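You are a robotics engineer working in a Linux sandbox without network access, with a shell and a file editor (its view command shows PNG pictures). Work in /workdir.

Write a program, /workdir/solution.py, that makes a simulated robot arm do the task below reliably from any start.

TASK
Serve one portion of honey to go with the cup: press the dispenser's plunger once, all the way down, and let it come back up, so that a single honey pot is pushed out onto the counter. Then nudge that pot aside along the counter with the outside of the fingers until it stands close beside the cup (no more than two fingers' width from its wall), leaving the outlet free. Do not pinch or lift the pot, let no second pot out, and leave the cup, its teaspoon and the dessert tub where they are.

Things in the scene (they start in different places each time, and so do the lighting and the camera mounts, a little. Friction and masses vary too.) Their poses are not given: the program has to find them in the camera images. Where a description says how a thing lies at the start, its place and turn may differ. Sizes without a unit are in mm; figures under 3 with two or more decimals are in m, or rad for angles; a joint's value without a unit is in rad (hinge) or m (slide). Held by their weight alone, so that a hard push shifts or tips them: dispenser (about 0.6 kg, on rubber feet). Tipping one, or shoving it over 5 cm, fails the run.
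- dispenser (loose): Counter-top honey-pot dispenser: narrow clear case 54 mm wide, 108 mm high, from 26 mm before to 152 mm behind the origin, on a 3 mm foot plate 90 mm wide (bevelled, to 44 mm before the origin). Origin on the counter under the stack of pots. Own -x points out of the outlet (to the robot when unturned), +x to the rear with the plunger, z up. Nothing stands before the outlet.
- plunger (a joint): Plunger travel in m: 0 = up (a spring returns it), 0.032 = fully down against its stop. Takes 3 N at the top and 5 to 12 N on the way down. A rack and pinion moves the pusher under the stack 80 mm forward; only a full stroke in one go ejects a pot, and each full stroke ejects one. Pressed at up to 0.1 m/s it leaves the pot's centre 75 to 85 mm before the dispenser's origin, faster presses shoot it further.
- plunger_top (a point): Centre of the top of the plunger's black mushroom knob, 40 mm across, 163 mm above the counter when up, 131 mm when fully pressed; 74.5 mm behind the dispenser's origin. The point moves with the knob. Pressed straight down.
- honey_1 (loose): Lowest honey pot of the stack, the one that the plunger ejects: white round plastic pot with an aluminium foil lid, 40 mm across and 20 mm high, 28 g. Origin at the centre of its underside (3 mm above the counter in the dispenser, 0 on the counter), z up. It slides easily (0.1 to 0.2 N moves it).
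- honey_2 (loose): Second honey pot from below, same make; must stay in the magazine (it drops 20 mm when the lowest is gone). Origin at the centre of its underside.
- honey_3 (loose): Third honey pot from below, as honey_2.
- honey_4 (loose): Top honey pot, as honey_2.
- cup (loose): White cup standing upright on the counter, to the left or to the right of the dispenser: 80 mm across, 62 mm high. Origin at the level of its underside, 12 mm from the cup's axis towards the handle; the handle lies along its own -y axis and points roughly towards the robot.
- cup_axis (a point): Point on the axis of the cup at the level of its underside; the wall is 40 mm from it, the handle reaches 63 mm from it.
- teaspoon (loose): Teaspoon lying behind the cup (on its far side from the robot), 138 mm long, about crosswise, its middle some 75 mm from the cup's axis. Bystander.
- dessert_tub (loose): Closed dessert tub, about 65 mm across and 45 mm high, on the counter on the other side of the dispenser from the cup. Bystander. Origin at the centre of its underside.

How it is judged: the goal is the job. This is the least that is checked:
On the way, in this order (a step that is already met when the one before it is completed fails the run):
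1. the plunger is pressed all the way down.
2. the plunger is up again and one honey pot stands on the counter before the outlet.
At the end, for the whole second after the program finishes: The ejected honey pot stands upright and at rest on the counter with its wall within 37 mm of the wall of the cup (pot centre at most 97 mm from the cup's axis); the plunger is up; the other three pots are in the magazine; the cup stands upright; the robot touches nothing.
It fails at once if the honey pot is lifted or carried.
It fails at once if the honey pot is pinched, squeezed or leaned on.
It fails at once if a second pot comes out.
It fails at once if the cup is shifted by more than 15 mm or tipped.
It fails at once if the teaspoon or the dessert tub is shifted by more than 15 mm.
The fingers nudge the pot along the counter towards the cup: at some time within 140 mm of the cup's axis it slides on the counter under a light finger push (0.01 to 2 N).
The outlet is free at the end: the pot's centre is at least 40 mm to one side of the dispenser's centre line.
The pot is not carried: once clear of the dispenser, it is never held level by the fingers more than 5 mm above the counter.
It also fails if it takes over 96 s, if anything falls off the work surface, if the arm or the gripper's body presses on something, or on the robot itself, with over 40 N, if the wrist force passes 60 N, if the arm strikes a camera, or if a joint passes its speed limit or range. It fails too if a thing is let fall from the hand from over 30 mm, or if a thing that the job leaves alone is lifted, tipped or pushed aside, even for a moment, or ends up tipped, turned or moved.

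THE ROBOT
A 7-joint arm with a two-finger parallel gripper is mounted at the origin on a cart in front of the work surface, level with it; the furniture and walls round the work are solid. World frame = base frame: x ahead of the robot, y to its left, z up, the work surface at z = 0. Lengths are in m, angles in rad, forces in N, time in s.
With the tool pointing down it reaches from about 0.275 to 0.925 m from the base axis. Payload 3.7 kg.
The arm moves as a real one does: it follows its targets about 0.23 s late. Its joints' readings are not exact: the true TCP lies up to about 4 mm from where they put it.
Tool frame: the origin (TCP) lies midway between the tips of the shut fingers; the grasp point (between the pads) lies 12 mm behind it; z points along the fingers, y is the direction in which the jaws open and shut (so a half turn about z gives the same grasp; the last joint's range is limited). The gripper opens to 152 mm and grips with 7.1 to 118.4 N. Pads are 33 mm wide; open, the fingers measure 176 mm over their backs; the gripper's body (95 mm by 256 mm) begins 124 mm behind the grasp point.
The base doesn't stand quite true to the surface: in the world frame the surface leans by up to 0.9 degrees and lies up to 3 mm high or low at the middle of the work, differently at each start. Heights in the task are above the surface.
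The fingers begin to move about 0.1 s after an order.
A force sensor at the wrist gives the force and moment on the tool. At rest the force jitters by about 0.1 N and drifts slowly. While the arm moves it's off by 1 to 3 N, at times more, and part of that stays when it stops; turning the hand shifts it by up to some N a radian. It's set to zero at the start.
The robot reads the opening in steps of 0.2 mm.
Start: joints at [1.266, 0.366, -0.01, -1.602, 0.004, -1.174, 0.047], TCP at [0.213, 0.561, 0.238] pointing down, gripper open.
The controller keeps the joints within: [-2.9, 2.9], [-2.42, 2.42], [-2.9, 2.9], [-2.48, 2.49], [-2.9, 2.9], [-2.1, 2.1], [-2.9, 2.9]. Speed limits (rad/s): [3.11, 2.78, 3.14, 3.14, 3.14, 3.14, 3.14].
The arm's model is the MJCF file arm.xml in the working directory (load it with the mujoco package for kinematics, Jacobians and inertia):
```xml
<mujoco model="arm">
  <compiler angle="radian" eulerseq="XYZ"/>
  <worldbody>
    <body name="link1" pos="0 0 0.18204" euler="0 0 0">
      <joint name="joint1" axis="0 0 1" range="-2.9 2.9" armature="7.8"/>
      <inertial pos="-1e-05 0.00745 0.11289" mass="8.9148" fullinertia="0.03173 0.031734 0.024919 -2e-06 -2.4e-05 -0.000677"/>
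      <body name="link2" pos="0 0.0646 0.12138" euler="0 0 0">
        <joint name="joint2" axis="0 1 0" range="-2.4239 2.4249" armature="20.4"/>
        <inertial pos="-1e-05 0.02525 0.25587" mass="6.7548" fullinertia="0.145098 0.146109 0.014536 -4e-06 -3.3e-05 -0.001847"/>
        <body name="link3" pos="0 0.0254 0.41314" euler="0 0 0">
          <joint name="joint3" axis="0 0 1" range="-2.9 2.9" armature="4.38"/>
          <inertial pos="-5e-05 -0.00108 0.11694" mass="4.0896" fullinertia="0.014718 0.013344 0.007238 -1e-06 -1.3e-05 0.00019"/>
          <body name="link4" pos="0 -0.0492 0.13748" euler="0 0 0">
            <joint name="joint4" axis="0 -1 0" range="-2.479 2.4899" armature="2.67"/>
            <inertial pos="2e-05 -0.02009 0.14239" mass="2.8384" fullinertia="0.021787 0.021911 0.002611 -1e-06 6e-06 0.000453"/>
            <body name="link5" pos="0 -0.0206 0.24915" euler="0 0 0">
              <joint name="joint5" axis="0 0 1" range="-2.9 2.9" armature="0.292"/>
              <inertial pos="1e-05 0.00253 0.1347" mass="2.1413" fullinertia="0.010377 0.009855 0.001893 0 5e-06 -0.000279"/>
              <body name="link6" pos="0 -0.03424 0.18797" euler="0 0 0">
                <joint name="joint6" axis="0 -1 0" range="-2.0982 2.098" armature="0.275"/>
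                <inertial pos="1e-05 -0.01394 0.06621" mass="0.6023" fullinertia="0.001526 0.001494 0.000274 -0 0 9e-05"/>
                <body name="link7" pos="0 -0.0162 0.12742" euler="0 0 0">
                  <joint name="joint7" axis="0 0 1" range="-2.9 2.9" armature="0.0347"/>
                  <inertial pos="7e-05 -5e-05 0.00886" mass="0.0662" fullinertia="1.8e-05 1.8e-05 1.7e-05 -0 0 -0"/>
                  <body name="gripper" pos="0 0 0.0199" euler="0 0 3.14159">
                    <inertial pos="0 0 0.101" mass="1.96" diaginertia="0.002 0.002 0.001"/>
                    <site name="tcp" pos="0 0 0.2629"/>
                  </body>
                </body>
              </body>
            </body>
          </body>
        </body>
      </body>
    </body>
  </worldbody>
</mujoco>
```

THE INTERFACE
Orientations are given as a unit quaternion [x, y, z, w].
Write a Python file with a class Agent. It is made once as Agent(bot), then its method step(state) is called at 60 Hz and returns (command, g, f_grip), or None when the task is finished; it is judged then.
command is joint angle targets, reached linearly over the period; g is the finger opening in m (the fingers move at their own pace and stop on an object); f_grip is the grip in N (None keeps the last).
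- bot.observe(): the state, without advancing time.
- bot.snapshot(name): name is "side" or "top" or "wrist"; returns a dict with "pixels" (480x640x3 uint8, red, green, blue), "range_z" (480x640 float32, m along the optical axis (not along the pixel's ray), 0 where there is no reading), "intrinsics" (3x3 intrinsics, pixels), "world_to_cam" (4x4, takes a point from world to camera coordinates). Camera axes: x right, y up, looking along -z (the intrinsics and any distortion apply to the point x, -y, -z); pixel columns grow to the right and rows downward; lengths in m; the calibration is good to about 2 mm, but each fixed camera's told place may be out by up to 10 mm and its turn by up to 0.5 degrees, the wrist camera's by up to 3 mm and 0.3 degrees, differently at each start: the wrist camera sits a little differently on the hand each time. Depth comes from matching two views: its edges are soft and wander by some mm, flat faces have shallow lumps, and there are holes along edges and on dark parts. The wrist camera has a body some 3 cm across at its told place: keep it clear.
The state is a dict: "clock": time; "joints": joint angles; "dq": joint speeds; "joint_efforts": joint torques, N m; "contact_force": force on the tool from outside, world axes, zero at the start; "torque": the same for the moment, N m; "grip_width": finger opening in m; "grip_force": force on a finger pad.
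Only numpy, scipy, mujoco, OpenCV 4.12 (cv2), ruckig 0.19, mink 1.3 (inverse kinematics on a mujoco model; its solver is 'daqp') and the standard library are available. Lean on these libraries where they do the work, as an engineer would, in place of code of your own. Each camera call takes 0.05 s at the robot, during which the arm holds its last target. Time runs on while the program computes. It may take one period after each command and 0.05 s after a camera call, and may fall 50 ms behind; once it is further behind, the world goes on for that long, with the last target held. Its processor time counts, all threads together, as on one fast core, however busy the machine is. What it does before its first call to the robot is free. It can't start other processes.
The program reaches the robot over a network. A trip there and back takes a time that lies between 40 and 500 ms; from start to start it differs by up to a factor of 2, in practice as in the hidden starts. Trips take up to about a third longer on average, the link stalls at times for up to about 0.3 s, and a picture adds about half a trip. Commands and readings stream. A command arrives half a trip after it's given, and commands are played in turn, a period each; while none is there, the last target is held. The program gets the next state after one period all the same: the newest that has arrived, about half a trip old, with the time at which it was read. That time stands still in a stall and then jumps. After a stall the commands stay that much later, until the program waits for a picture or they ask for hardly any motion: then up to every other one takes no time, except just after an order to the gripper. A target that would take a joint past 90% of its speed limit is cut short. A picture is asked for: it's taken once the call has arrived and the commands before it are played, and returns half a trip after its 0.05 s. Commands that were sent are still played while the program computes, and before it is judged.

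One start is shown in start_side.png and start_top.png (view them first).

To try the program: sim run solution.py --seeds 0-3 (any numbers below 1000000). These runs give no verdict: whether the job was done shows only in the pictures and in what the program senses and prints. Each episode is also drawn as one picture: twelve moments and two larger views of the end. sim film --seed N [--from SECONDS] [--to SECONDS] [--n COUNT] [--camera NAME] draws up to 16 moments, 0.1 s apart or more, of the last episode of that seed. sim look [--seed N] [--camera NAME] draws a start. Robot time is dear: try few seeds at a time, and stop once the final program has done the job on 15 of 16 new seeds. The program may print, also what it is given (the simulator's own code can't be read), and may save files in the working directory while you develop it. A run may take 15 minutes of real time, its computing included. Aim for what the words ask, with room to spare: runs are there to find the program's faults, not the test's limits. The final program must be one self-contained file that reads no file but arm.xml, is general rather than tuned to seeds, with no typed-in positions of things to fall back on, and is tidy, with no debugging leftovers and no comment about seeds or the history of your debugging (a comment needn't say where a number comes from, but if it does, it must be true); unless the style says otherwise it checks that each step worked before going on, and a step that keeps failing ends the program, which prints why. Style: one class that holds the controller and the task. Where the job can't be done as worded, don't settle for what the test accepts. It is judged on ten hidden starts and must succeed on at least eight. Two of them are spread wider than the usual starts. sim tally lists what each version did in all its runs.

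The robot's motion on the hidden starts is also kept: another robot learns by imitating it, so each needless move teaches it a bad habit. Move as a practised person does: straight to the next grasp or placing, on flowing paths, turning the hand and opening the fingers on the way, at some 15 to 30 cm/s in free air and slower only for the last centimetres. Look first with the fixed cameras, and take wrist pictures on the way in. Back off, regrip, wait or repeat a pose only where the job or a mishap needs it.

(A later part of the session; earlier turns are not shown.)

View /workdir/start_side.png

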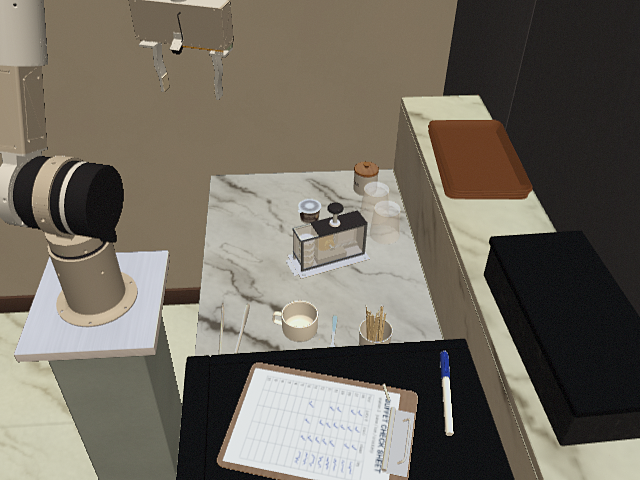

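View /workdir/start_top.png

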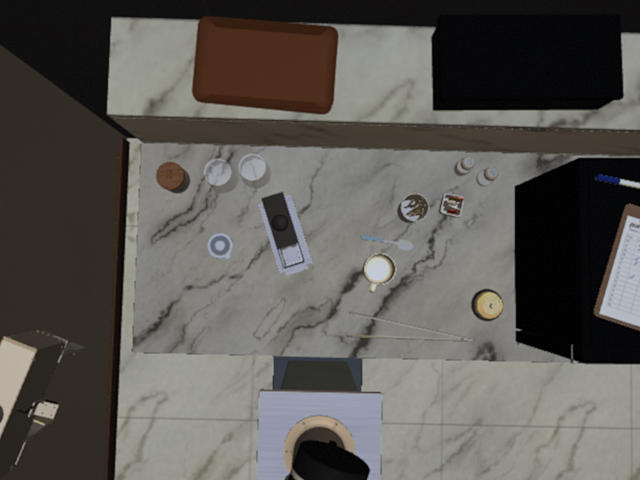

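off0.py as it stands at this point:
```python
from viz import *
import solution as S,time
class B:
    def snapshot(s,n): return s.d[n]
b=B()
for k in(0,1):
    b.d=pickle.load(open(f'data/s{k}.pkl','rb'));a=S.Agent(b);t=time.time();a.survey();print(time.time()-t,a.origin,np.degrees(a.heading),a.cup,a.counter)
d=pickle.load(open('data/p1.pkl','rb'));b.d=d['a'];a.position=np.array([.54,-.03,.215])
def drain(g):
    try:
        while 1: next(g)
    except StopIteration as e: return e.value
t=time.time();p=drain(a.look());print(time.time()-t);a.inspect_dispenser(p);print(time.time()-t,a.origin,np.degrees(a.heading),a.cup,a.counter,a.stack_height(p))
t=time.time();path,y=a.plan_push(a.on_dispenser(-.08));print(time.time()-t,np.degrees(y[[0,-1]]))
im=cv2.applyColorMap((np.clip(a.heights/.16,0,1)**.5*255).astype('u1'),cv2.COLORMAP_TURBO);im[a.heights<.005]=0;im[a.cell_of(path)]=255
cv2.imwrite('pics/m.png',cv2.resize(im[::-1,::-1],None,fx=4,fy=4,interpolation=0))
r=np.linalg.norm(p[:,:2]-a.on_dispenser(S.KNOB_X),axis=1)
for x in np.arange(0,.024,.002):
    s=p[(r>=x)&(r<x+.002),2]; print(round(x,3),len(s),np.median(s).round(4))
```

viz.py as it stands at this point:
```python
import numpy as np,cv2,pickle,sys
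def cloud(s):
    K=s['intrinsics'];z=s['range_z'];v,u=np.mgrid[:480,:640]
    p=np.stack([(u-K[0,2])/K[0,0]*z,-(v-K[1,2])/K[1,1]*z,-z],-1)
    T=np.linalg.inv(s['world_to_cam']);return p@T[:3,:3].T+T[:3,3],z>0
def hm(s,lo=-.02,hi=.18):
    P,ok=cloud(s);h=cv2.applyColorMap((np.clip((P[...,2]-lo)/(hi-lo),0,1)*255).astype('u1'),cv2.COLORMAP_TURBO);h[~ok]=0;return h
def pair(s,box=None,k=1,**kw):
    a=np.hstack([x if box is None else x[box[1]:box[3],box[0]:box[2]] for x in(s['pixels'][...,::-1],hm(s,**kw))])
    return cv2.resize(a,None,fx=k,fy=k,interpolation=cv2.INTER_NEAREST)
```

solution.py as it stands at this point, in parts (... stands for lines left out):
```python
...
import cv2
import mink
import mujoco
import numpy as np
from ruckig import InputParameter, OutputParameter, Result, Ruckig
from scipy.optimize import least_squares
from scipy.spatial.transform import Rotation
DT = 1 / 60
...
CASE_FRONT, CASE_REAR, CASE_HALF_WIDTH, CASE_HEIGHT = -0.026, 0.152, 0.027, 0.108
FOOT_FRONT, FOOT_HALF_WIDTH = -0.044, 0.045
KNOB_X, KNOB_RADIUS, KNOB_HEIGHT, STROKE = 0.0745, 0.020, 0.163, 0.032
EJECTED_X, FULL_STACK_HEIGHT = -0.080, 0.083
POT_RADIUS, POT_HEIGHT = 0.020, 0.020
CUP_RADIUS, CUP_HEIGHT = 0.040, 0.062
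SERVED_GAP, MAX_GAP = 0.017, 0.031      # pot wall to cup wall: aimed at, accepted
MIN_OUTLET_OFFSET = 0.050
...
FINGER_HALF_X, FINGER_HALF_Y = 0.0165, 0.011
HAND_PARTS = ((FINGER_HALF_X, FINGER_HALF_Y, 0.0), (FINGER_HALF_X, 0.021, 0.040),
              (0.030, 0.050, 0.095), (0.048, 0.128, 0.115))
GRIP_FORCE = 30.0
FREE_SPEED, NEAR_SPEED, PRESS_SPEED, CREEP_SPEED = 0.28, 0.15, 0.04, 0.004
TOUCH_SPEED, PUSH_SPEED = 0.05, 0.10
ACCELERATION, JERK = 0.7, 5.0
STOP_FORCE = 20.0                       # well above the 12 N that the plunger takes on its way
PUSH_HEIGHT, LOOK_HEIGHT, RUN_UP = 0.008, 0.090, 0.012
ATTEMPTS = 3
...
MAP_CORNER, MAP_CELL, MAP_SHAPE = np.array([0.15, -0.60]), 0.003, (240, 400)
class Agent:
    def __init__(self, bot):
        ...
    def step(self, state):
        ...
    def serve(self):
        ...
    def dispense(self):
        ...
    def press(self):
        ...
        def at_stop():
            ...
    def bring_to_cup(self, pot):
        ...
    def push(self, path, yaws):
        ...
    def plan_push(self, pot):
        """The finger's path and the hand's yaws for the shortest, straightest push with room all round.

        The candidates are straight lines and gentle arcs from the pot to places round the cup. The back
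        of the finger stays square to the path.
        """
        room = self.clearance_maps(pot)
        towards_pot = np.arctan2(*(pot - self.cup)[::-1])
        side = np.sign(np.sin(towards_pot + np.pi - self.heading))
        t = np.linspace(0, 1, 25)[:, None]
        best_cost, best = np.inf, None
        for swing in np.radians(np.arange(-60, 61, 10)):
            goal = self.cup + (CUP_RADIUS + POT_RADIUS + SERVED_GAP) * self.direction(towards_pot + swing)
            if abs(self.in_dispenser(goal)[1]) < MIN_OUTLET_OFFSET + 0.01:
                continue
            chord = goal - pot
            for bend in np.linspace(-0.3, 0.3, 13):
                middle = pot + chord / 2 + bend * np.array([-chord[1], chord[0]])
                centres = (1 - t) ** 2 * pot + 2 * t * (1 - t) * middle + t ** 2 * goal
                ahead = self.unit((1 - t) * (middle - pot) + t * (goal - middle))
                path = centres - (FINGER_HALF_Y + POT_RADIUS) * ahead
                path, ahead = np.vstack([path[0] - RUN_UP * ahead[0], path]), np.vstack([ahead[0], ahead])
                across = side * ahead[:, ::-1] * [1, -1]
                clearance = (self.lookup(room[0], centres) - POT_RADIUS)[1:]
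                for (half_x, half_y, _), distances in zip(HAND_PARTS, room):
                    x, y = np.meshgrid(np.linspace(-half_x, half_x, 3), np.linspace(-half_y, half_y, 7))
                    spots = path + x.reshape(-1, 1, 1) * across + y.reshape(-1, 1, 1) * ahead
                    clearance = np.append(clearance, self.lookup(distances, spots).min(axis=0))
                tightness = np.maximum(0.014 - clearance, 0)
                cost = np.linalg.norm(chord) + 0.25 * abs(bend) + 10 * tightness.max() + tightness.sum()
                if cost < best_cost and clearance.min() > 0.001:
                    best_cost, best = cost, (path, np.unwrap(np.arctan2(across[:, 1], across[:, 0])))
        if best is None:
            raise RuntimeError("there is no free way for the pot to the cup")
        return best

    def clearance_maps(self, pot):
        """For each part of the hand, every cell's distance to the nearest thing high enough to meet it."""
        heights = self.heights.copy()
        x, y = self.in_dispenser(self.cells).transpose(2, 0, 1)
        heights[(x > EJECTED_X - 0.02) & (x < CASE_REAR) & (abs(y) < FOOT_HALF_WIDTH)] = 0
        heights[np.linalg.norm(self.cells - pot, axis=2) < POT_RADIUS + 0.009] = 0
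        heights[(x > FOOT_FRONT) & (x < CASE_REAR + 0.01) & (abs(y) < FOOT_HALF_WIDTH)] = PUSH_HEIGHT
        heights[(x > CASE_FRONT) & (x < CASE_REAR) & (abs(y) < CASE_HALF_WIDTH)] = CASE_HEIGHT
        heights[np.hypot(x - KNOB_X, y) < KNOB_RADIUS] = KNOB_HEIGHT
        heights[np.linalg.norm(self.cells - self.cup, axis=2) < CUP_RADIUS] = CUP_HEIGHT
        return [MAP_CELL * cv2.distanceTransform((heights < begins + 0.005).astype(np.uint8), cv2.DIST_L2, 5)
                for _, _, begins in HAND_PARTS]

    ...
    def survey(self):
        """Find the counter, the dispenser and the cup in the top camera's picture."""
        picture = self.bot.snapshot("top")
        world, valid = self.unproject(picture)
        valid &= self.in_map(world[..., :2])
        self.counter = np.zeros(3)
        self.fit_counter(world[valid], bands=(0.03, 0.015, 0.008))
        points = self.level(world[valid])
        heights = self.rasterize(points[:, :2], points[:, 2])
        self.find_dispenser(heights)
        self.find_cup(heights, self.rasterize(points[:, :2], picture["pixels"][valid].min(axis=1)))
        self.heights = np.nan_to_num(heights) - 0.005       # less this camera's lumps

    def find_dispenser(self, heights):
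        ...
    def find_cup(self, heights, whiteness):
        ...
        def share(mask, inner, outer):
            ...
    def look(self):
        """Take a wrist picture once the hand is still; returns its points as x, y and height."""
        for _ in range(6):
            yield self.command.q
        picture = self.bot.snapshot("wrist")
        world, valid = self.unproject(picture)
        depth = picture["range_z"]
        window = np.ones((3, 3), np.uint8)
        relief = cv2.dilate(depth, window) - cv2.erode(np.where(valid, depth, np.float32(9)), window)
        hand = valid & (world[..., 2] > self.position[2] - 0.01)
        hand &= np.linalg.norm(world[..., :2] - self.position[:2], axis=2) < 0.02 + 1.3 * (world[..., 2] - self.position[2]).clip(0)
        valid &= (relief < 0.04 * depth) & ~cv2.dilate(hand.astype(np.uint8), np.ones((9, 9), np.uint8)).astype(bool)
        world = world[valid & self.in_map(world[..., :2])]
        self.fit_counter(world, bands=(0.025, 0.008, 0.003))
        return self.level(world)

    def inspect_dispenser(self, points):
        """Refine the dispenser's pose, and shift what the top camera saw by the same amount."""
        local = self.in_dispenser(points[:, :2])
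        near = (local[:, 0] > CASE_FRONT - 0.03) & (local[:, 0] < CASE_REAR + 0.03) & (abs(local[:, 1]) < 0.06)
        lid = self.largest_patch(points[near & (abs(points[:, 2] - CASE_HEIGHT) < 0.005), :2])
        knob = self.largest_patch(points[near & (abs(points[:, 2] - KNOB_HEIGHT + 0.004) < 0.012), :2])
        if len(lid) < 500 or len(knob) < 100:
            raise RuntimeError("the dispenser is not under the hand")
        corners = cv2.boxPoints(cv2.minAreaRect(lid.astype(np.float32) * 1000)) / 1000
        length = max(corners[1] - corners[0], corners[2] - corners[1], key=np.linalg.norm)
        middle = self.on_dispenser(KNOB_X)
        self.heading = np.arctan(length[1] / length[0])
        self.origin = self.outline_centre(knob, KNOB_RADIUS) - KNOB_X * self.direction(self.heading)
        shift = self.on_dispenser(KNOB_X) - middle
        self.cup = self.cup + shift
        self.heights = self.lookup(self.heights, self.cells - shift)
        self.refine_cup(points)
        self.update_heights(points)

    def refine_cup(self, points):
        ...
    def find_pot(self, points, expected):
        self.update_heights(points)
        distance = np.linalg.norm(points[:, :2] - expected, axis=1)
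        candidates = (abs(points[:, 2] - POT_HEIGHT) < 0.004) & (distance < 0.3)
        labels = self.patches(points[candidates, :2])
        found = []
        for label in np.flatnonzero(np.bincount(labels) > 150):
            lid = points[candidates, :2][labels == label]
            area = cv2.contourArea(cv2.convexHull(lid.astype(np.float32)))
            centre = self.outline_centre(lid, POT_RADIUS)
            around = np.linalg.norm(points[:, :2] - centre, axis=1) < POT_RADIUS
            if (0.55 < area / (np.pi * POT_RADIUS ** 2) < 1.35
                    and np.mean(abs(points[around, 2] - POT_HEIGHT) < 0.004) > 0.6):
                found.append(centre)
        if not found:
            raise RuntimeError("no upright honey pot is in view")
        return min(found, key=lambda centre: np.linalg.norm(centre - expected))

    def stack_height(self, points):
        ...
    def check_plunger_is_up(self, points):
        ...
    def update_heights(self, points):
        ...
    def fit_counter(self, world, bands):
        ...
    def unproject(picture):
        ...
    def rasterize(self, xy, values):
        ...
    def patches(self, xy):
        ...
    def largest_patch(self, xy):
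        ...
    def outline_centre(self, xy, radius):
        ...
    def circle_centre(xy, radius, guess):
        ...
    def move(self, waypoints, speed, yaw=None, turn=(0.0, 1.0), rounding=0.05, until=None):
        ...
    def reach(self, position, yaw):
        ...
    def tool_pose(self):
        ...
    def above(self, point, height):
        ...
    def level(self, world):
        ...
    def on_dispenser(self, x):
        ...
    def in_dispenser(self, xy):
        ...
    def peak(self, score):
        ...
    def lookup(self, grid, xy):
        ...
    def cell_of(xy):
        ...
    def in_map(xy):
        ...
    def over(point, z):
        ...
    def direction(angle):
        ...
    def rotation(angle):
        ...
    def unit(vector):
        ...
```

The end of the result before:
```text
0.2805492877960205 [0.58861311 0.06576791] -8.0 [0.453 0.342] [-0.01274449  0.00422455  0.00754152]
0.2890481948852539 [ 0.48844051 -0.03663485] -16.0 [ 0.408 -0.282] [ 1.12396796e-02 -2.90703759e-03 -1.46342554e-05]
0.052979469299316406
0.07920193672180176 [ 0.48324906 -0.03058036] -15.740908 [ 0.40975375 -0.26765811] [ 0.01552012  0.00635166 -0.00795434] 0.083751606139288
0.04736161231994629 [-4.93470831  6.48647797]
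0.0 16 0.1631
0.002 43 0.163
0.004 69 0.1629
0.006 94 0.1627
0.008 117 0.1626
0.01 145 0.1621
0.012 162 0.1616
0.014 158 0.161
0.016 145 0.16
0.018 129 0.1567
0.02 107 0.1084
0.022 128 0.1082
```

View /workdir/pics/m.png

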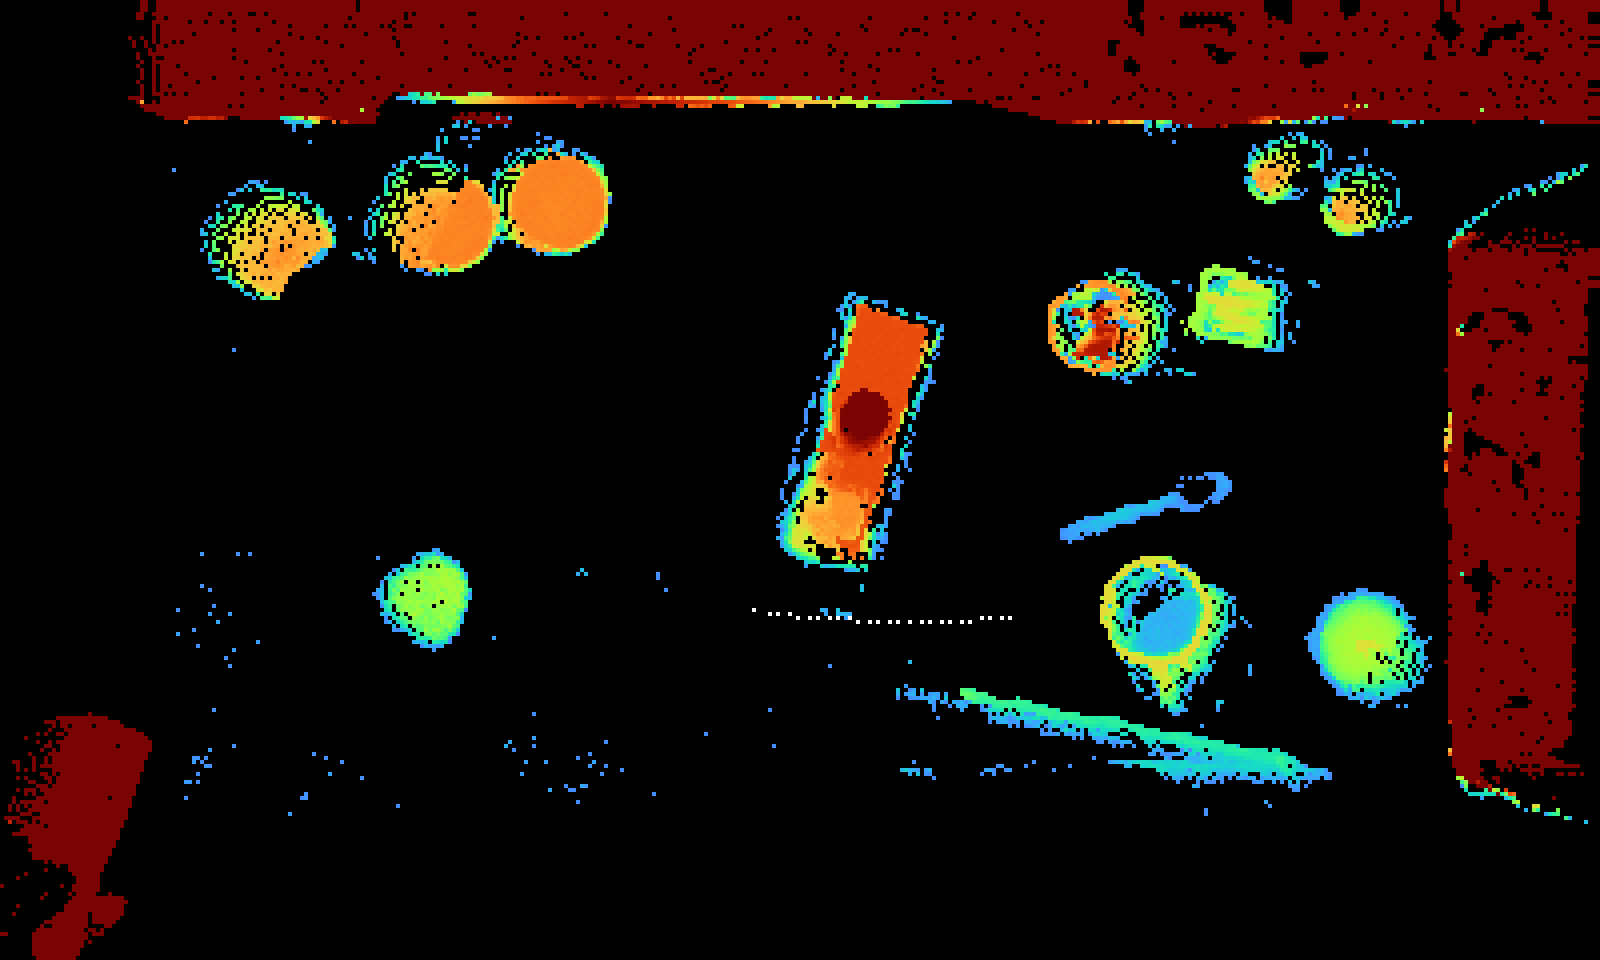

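```bash
cd /workdir; python - <<'E'
s=open('solution.py').read()
s=s.replace('''        self.heights = np.nan_to_num(heights) - 0.005       # less this camera's lumps
''','''        # This camera's lumps and speckle must not pass for things on the counter.
        flat = (abs(heights) < 0.01).astype(np.float32)
        heights = np.nan_to_num(heights)
        lumps = cv2.blur(heights * flat, (15, 15)) / (cv2.blur(flat, (15, 15)) + 1e-3)
        self.heights = cv2.medianBlur(heights - lumps, 3)
''')
s=s.replace('''        hand = valid & (world[..., 2] > self.position[2] - 0.01)
        hand &= np.linalg.norm(world[..., :2] - self.position[:2], axis=2) < 0.02 + 1.3 * (world[..., 2] - self.position[2]).clip(0)
        valid &= (relief < 0.04 * depth) & ~cv2.dilate(hand.astype(np.uint8), np.ones((9, 9), np.uint8)).astype(bool)
''','''        # Depth is smeared at steps, and widely so next to the hand's own outline.
        valid &= (relief < 0.04 * depth) & ~self.hand_in_picture(world, valid)
''')
s=s.replace('''    def inspect_dispenser(''','''    def hand_in_picture(self, world, valid):
        aside = abs((world[..., :2] - self.position[:2]) @ self.rotation(self.yaw))
        rise = world[..., 2] - self.position[2]
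        mask = np.zeros(valid.shape, np.uint8)
        for (half_x, half_y, begins), smear in zip(HAND_PARTS, (9, 9, 25, 25)):
            part = (aside[..., 0] < half_x + 0.008) & (aside[..., 1] < half_y + 0.008) & (rise > begins - 0.01)
            mask |= cv2.dilate((part & valid).astype(np.uint8), np.ones((smear, smear), np.uint8))
        return mask.astype(bool)

    def inspect_dispenser(''')
s=s.replace('''        heights[np.linalg.norm(self.cells - pot, axis=2) < POT_RADIUS + 0.009] = 0
''','')
s=s.replace("self.clearance_maps(pot)","self.clearance_maps()").replace("def clearance_maps(self, pot)","def clearance_maps(self)")
s=s.replace('''        return min(found, key=lambda centre: np.linalg.norm(centre - expected))
''','''        pot = min(found, key=lambda centre: np.linalg.norm(centre - expected))
        self.heights[np.linalg.norm(self.cells - pot, axis=2) < POT_RADIUS + 0.012] = 0
        return pot
''')
open('solution.py','w').write(s)
E
cat > devtail.py <<'E'

import pickle as _pk, os as _os
_Base=Agent
class _Bot:
    def __init__(s,b,a): s.b=b; s.a=a
    def snapshot(s,n):
        p=s.b.snapshot(n); s.a.pics.append((n,p,s.a.position,s.a.yaw,len(s.a.log))); return p
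class Agent(_Base):
    def __init__(s,bot):
        s.pics=[];s.log=[];s.ev=[]; super().__init__(_Bot(bot,s))
    def step(s,st):
        r=super().step(st)
        s.log.append((st,s.position,s.yaw))
        if r is None:
            k=len(_os.listdir('runs')); print('dump',k)
            _pk.dump(dict(pics=s.pics,log=s.log,ev=s.ev,heights=s.heights),open(f'runs/r{k}.pkl','wb'))
        return r
    def inspect_dispenser(s,p):
        o,c=s.origin,s.cup; super().inspect_dispenser(p)
        s.ev.append(('knob',s.above(s.on_dispenser(KNOB_X),KNOB_HEIGHT)))
        print('disp',s.origin.round(3),round(np.degrees(s.heading),1),'shift',(s.origin-o).round(3),'cup',s.cup.round(3),s.in_dispenser(s.cup).round(3))
    def find_pot(s,p,e):
        r=super().find_pot(p,e); c=s.cup; print('pot',s.in_dispenser(r).round(4),'err',((r-e)@s.rotation(s.heading)*1000).round(1)); return r
    def refine_cup(s,p):
        c=s.cup; super().refine_cup(p); print('cup moved',((s.cup-c)*1000).round(1))
    def stack_height(s,p):
        r=super().stack_height(p); print('stack',round(r,4)); return r
    def plan_push(s,pot):
        r=super().plan_push(pot); s.ev.append(('path',r)); print('yaws',np.degrees(r[1][[0,-1]]).round(1)); return r
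E
mkdir -p runs; cat > dev.sh <<'E'
cat solution.py devtail.py > dev.py; sim run dev.py --seeds $1
E
cat > prs.py <<'E'
import pickle,sys,numpy as np,mujoco
m=mujoco.MjModel.from_xml_path('arm.xml');D=mujoco.MjData(m)
def fk(q):
    D.qpos[:]=q;mujoco.mj_kinematics(m,D);return D.site_xpos[0].copy()
if __name__=='__main__':
  d=pickle.load(open(f'runs/r{sys.argv[1]}.pkl','rb'));k=[e[1] for e in d['ev'] if e[0]=='knob'][0]
  for i in range(d['pics'][1][4],d['pics'][2][4] if len(d['pics'])>2 else len(d['log']),int(sys.argv[2])):
    st,p,y=d['log'][i];print(i,round(st['clock'],2),round((p-k)[2]*1000,1),((fk(st['joints'])-k)*1000).round(1),st['contact_force'].round(1))
E
OMP_NUM_THREADS=1 python off0.py | head -6; sh dev.sh 3; python prs.py 0 4
```

View /workdir/pics/m.png

```text
0.28673791885375977 [0.58861311 0.06576791] -8.0 [0.453 0.342] [-0.01274449  0.00422455  0.00754152]
0.29808950424194336 [ 0.48844051 -0.03663485] -16.0 [ 0.408 -0.282] [ 1.12396796e-02 -2.90703759e-03 -1.46342554e-05]
seed 3: ran (18.28 s, 0.56 s of it while the program computed)
  peaks (forces smoothed over 0.04 s; joint_speed as a share of its limit): {'wrist_N': 44.85, 'joint_speed': 0.24}
  printed:
    cup moved [0. 0.]
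    disp [ 0.483 -0.027] -17.2 shift [-0.005  0.01 ] cup [ 0.403 -0.273] [-0.004 -0.26 ]
    yaws [-16.2   6.4]
    stack 0.0641
    pot [-0.0764 -0.0019] err [ 3.6 -1.9]
    yaws [-16.9   5.8]
    pot [-0.0412 -0.1903] err [-1.5  0.7]
    cup moved [6.8 3.2]
    Served: the pot stands 17 mm from the cup.
    dump 0
seed 3 drawn, picture: /workdir/pics/film_4_3.png
1 run
196 3.96 51.1 [-37.5  64.6  48.8] [ 0.2 -1.2  0.3]
200 4.76 50.6 [ 5.1 -7.6 51.2] [-0.3 -0.  -0.6]
204 4.81 48.4 [ 5.2 -7.8 51.2] [-0.2 -0.1 -0.4]
208 4.88 43.4 [ 5.3 -7.9 51.1] [-0.4 -0.1 -0.3]
212 4.95 35.6 [ 5.3 -8.  51.1] [-0.7 -0.1 -0.3]
216 5.03 26.4 [ 5.3 -8.2 51.1] [-0.3 -0.2 -0.7]
220 5.08 16.9 [ 5.3 -8.2 51.1] [-0.2 -0.5 -0.5]
224 5.15 8.5 [ 5.3 -8.3 51.1] [-0.2 -0.3 -0.7]
228 5.22 2.8 [ 5.3 -8.3 51. ] [-0.2 -0.3 -0.6]
232 5.29 0.2 [ 5.4 -8.4 51. ] [-0.1 -0.1 -0.6]
236 5.36 -0.1 [ 5.3 -8.4 50.8] [-0.  -0.2 -0.3]
240 5.43 0.5 [ 5.7 -8.4 50.2] [-1.4 -0.2  0.2]
244 5.5 0.4 [ 7.5 -8.5 47.6] [ 0.9 -0.9  0.9]
248 5.57 -1.4 [ 6.4 -8.4 41.5] [ 1.2 -1.5  1.1]
252 5.62 -4.1 [ 4.4 -7.5 34.3] [ 0.  -1.   0.4]
256 5.67 -6.7 [ 2.8 -6.2 27.7] [-0.1 -0.6  0.6]
260 5.76 -9.4 [ 1.1 -4.2 17. ] [-0.  -0.4 -0.3]
264 5.83 -12.1 [ 0.3 -2.9 10.1] [ 0.3 -0.4 -1.7]
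268 5.87 -14.7 [-0.  -2.2  6.8] [-0.1  0.2 -1.6]
272 5.93 -17.4 [-0.3 -1.4  3.5] [-0.1  0.1 -1. ]
276 6.0 -20.1 [-0.1 -0.9  1.9] [-0.6 -0.4 -0.8]
280 6.08 -22.7 [ 0.2 -0.5  1. ] [ 0.1 -0.5  0.1]
284 6.14 -25.4 [ 0.4 -0.2 -0.3] [-0.1 -0.7  0. ]
288 6.21 -27.2 [ 0.5 -0.1 -2.2] [-0.5 -1.2  2.6]
292 6.28 -27.6 [ 0.5 -0.1 -4.4] [-0.3 -0.5  2.8]
296 6.33 -27.6 [ 0.5 -0.1 -6.3] [-0.4 -0.5  3.2]
300 6.42 -28.5 [  0.5  -0.1 -10. ] [ 0.5 -0.3  3.2]
304 6.48 -29.9 [  0.5  -0.1 -12.8] [ 0.4 -0.4  3.8]
308 6.49 -30.4 [  0.5  -0.1 -13.1] [ 0.5 -0.4  3. ]
312 6.55 -30.2 [  0.5  -0.1 -15.5] [0.5 0.1 3. ]
316 6.68 -30.4 [  0.5  -0.1 -20.9] [1.  0.5 3.2]
320 6.72 -30.7 [  0.5  -0.1 -22.5] [1.9 0.4 3.1]
324 6.79 -30.9 [  0.4  -0.1 -24.6] [2.  0.1 2.3]
328 6.89 -31.2 [  0.3  -0.2 -26.4] [ 2.  -0.2  2.5]
332 6.96 -31.5 [  0.3  -0.2 -27.1] [1.7 0.2 3.3]
336 7.03 -31.7 [  0.3  -0.2 -27.9] [ 1.9 -0.4  3.2]
340 7.09 -32.0 [  0.3  -0.2 -28.8] [ 2.6 -0.4  3.3]
344 7.14 -32.3 [  0.3  -0.2 -29.3] [ 2.4 -0.3  2.8]
348 7.16 -32.5 [  0.3  -0.2 -29.4] [ 2.3 -0.4  3.2]
352 7.22 -32.8 [  0.3  -0.2 -29.8] [ 2.8 -0.1  3.3]
356 7.32 -33.1 [  0.2  -0.2 -30.2] [ 2.3 -0.3  3.2]
360 7.4 -33.3 [  0.2  -0.2 -30.4] [ 2.4 -0.3  3.2]
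364 7.48 -33.6 [  0.2  -0.2 -30.7] [ 2.5 -0.4  3.2]
368 7.55 -33.9 [  0.2  -0.2 -31. ] [ 2.8 -0.4  3. ]
372 7.61 -34.1 [  0.2  -0.2 -31.3] [ 2.7 -0.5  3.4]
376 7.67 -34.4 [  0.2  -0.2 -31.5] [ 2.9 -0.4  3.6]
380 7.74 -34.7 [  0.2  -0.2 -31.8] [ 2.9 -0.5  3.5]
384 7.83 -34.9 [  0.1  -0.2 -32.1] [ 2.9 -0.5  3.6]
388 7.89 -35.2 [  0.1  -0.2 -32.4] [ 2.9 -0.4  3.5]
392 7.97 -35.5 [  0.1  -0.2 -32.7] [ 3.2 -0.3  3.6]
396 8.03 -35.7 [  0.1  -0.2 -32.9] [ 3.  -0.3  3.9]
400 8.09 -36.0 [  0.1  -0.2 -33.2] [ 3.1 -0.4  3.7]
404 8.14 -36.3 [  0.1  -0.2 -33.4] [ 3.  -0.5  3.6]
408 8.21 -36.5 [  0.1  -0.2 -33.7] [ 2.8 -0.7  3.2]
412 8.27 -36.8 [  0.1  -0.2 -33.9] [ 3.1 -0.4  3.6]
416 8.36 -37.1 [  0.2  -0.2 -34.1] [2.3 0.3 8.8]
420 8.43 -37.3 [  0.2  -0.2 -34.2] [ 1.8  0.5 10.9]
424 8.44 -37.6 [  0.2  -0.2 -34.2] [ 1.7  0.9 11.3]
428 8.51 -37.9 [  0.2  -0.2 -34.2] [ 0.9  0.9 13.6]
432 8.58 -38.1 [  0.3  -0.2 -34.3] [ 0.1  1.6 16.6]
436 8.65 -38.4 [  0.3  -0.2 -34.3] [-0.6  1.8 19.3]
440 8.73 -38.2 [  0.3  -0.2 -34.4] [-1.5  2.2 22.4]
444 8.79 -36.4 [  0.3  -0.2 -34.5] [-1.9  2.5 24.8]
448 8.86 -31.9 [  0.3  -0.2 -34.5] [-2.5  2.5 27.3]
452 8.93 -24.4 [  0.4  -0.2 -34.6] [-3.3  2.8 30. ]
456 9.02 -15.0 [  0.4  -0.2 -34.6] [-4.1  3.1 33.6]
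460 9.08 -5.0 [  0.4  -0.2 -34.7] [-4.7  3.6 36.3]
464 9.13 3.8 [  0.4  -0.2 -34.7] [-5.1  3.5 38.2]
468 9.2 10.8 [  0.4  -0.2 -34.8] [-6.   3.7 40.9]
472 9.28 16.1 [  0.4  -0.2 -34.8] [-6.5  3.8 43.7]
476 9.34 19.7 [  0.4  -0.2 -34.8] [-6.6  3.9 43.6]
480 9.41 21.5 [  0.4  -0.2 -34.8] [-6.5  4.1 43.6]
484 9.47 20.5 [  0.4  -0.2 -34.8] [-4.6  3.4 42.9]
488 9.53 18.4 [  0.1  -0.2 -34.6] [ 5.1  1.5 32.6]
492 9.59 16.1 [ -2.8  -0.1 -33. ] [ 1.5 -1.1  0.8]
496 9.63 13.8 [ -5.9   0.  -30.6] [-0.4 -0.4 -1. ]
500 9.68 11.5 [ -7.5   0.1 -25.6] [-0.4 -1.2 -0.9]
504 9.83 9.0 [-5.9  0.9 -3. ] [ 0.3 -1.8  0.7]
508 9.87 3.6 [-6.1  1.7  1.6] [ 0.9 -0.7  0.6]
512 9.93 -5.6 [-7.9  3.9  9.4] [-1.7 -1.6 -0.1]
516 9.96 -18.5 [-8.3  5.  12.2] [-0.6 -1.8 -0.9]
520 10.03 -33.7 [-9.6  8.8 18.6] [ 3.4 -0.6  1. ]
524 10.12 -48.0 [-23.8  17.2  20.6] [ 0.6 -0.6  0.1]
528 10.22 -59.1 [-45.9  30.6  19.2] [ 1.  -1.6  0.2]
532 10.29 -67.2 [-59.9  40.   17.8] [ 0.4 -2.5  0.9]
536 10.36 -72.1 [-74.6  49.7  16. ] [-0.8 -1.2 -0.4]
540 10.43 -74.2 [-90.8  60.4  13.4] [-2.6 -1.  -0.7]
544 10.5 -74.6 [-103.4   68.8    9.8] [-2.6 -0.   1.8]
548 10.57 -74.6 [-113.7   75.8    3.6] [-1.3  0.6  0.9]
AttributeError: 'NoneType' object has no attribute 'cos'

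The above exception was the direct cause of the following exception:

Traceback (most recent call last):
  File "/workdir/off0.py", line 13, in <module>
    t=time.time();p=drain(a.look());print(time.time()-t);a.inspect_dispenser(p);print(time.time()-t,a.origin,np.degrees(a.heading),a.cup,a.counter,a.stack_height(p))
                    ~~~~~^^^^^^^^^^
  File "/workdir/off0.py", line 11, in drain
    while 1: next(g)
             ~~~~^^^
  File "/workdir/solution.py", line 254, in look
    valid &= (relief < 0.04 * depth) & ~self.hand_in_picture(world, valid)
                                        ~~~~~~~~~~~~~~~~~~~~^^^^^^^^^^^^^^
  File "/workdir/solution.py", line 260, in hand_in_picture
    aside = abs((world[..., :2] - self.position[:2]) @ self.rotation(self.yaw))
                                                       ~~~~~~~~~~~~~^^^^^^^^^^
  File "/workdir/solution.py", line 465, in rotation
    return np.array([[np.cos(angle), -np.sin(angle)], [np.sin(angle), np.cos(angle)]])
                      ~~~~~~^^^^^^^
TypeError: loop of ufunc does not support argument 0 of type NoneType which has no callable cos method
```

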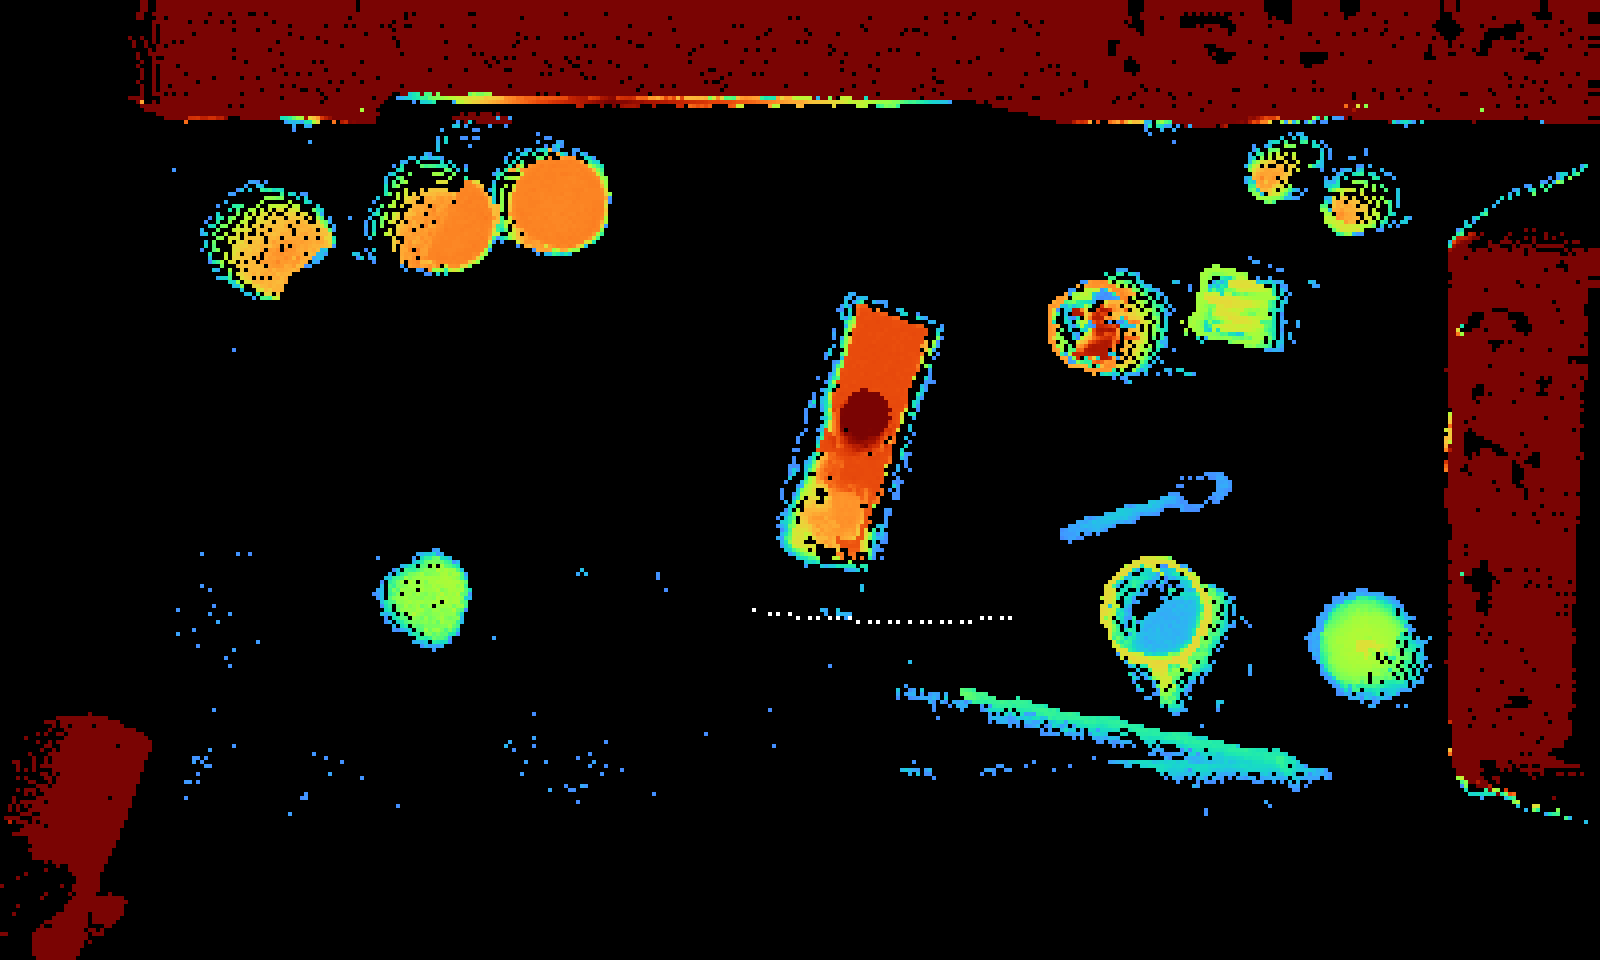

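```bash
cd /workdir; cat > trk.py <<'E'
from prs import *
from viz import *
d=pickle.load(open(f'runs/r{sys.argv[1]}.pkl','rb'))
L=d['log'][d['pics'][2][4]:];C=np.array([l[1] for l in L])
for st,p,y in L[::8]:
    a=fk(st['joints']);j=np.linalg.norm(C-a,axis=1).argmin();print(round(st['clock'],2),(a*1000).round(1),((a-C[j])*1000).round(1),st['contact_force'].round(1))
cv2.imwrite('pics/m.png',np.vstack([pair(p[1])[:350] for p in d['pics'][1:]]))
E
python trk.py 0
```

View /workdir/pics/m.png

View /workdir/pics/film_4_3.png

```text
10.63 [433.3  32.4 158. ] [14.3 -5.9 69.2] [-2.  -0.  -3.1]
11.49 [419.4  38.6  89.6] [0.3 0.3 0.8] [-0.5 -0.7 -0.7]
11.63 [419.2  38.5  89.1] [0.1 0.2 0.3] [-0.3 -0.6 -0.5]
11.74 [419.1  38.5  89. ] [0.1 0.2 0.2] [-0.3 -0.4 -0.7]
11.86 [419.1  38.5  88.9] [0.  0.2 0.1] [-0.2 -0.7 -0.7]
12.02 [419.5  38.6  87.4] [ 0.3  0.3 -0.1] [-0.2 -0.7  0. ]
12.14 [420.3  38.6  80.9] [0.8 0.8 0.2] [ 0.3 -0.5  1.2]
12.26 [420.9  38.6  68.4] [0.6 1.5 0.5] [-0.3 -0.4  1.2]
12.39 [420.8  38.9  51.5] [-0.6  2.7  0.6] [-0.1  0.8 -0.6]
12.55 [421.1  37.4  38.1] [-1.   1.9  0. ] [-0.2 -0.8 -0.9]
12.68 [422.2  36.4  32.1] [-0.1  1.  -0.3] [ 0.1 -0.5 -0.1]
12.82 [422.9  35.7  23.8] [0.5 0.5 0.2] [-0.4 -0.7 -0.3]
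12.91 [422.6  35.4  17.3] [0.2 0.1 0.4] [ 0.9 -0.3 -1. ]
13.02 [421.8  34.5  11.4] [-0.6 -0.7  0.5] [ 0.2 -0.4 -0.9]
13.22 [421.1  31.    7.2] [-0.   0.1  1. ] [-0.3 -0.5 -0.4]
13.35 [419.5  26.2   6.3] [-0.2 -0.1  0.2] [ 0.  -0.8  0.1]
13.49 [416.3  18.5   4.9] [-0.8 -0.2 -1.1] [ 1.3  0.5 -0.4]
13.63 [411.4   7.3   3.2] [-1.8 -0.1 -2.7] [ 0.  -0.5 -0.4]
13.77 [406.7  -4.8   1.9] [-2.4  0.6 -3.8] [-1.  -1.6  0.6]
13.9 [403.3 -16.5   1.9] [-2.5  0.1 -3.7] [-0.3 -0.7 -1.1]
13.98 [401.3 -24.1   1.8] [-2.4  0.5 -3.7] [-0.9 -0.  -0.4]
14.14 [397.6 -39.    1.7] [-2.5  0.1 -3.6] [-1.7 -0.4 -0. ]
14.27 [395.  -51.1   1.6] [-2.3  1.1 -3.6] [-0.7 -0.1 -0.5]
14.39 [392.6 -63.3   1.5] [-2.5  0.4 -3.6] [-0.2 -0.5  0.2]
14.53 [390.3 -76.3   1.5] [-2.7  0.6 -3.5] [ 0.1  0.3 -0.6]
14.66 [387.6 -89.2   1.5] [-3.7  0.8 -3.4] [ 0.1 -0.8 -0.7]
14.82 [ 383.8 -104.4    1.5] [-5.9  0.6 -3.2] [-0.4 -0.7 -0. ]
14.93 [ 382.3 -115.7    1.9] [-6.5  0.9 -2.8] [-1.3 -0.7 -0.4]
14.93 [ 382.3 -115.7    1.9] [-6.5  0.9 -2.8] [-1.3 -0.7 -0.4]
15.18 [ 383.9 -140.9    3.4] [-4.   0.6 -1. ] [0.3 0.2 0.5]
15.36 [ 383.9 -156.2    3.2] [-4.1  0.3 -1.2] [-0.  -0.9 -0.3]
15.47 [ 384.9 -161.3    3.5] [-3.1 -0.4 -0.8] [ 0.1 -0.2 -0.9]
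15.62 [ 387.  -164.7    4. ] [-1.2  0.1 -0.3] [ 0.5 -0.4 -0. ]
15.72 [ 387.2 -164.9    4.3] [-1.  -0.1 -0. ] [ 1.  -0.8 -0.2]
15.86 [ 384.1 -162.1    5.6] [-4.   0.1  1.3] [-0.4 -0.9 -2.8]
```

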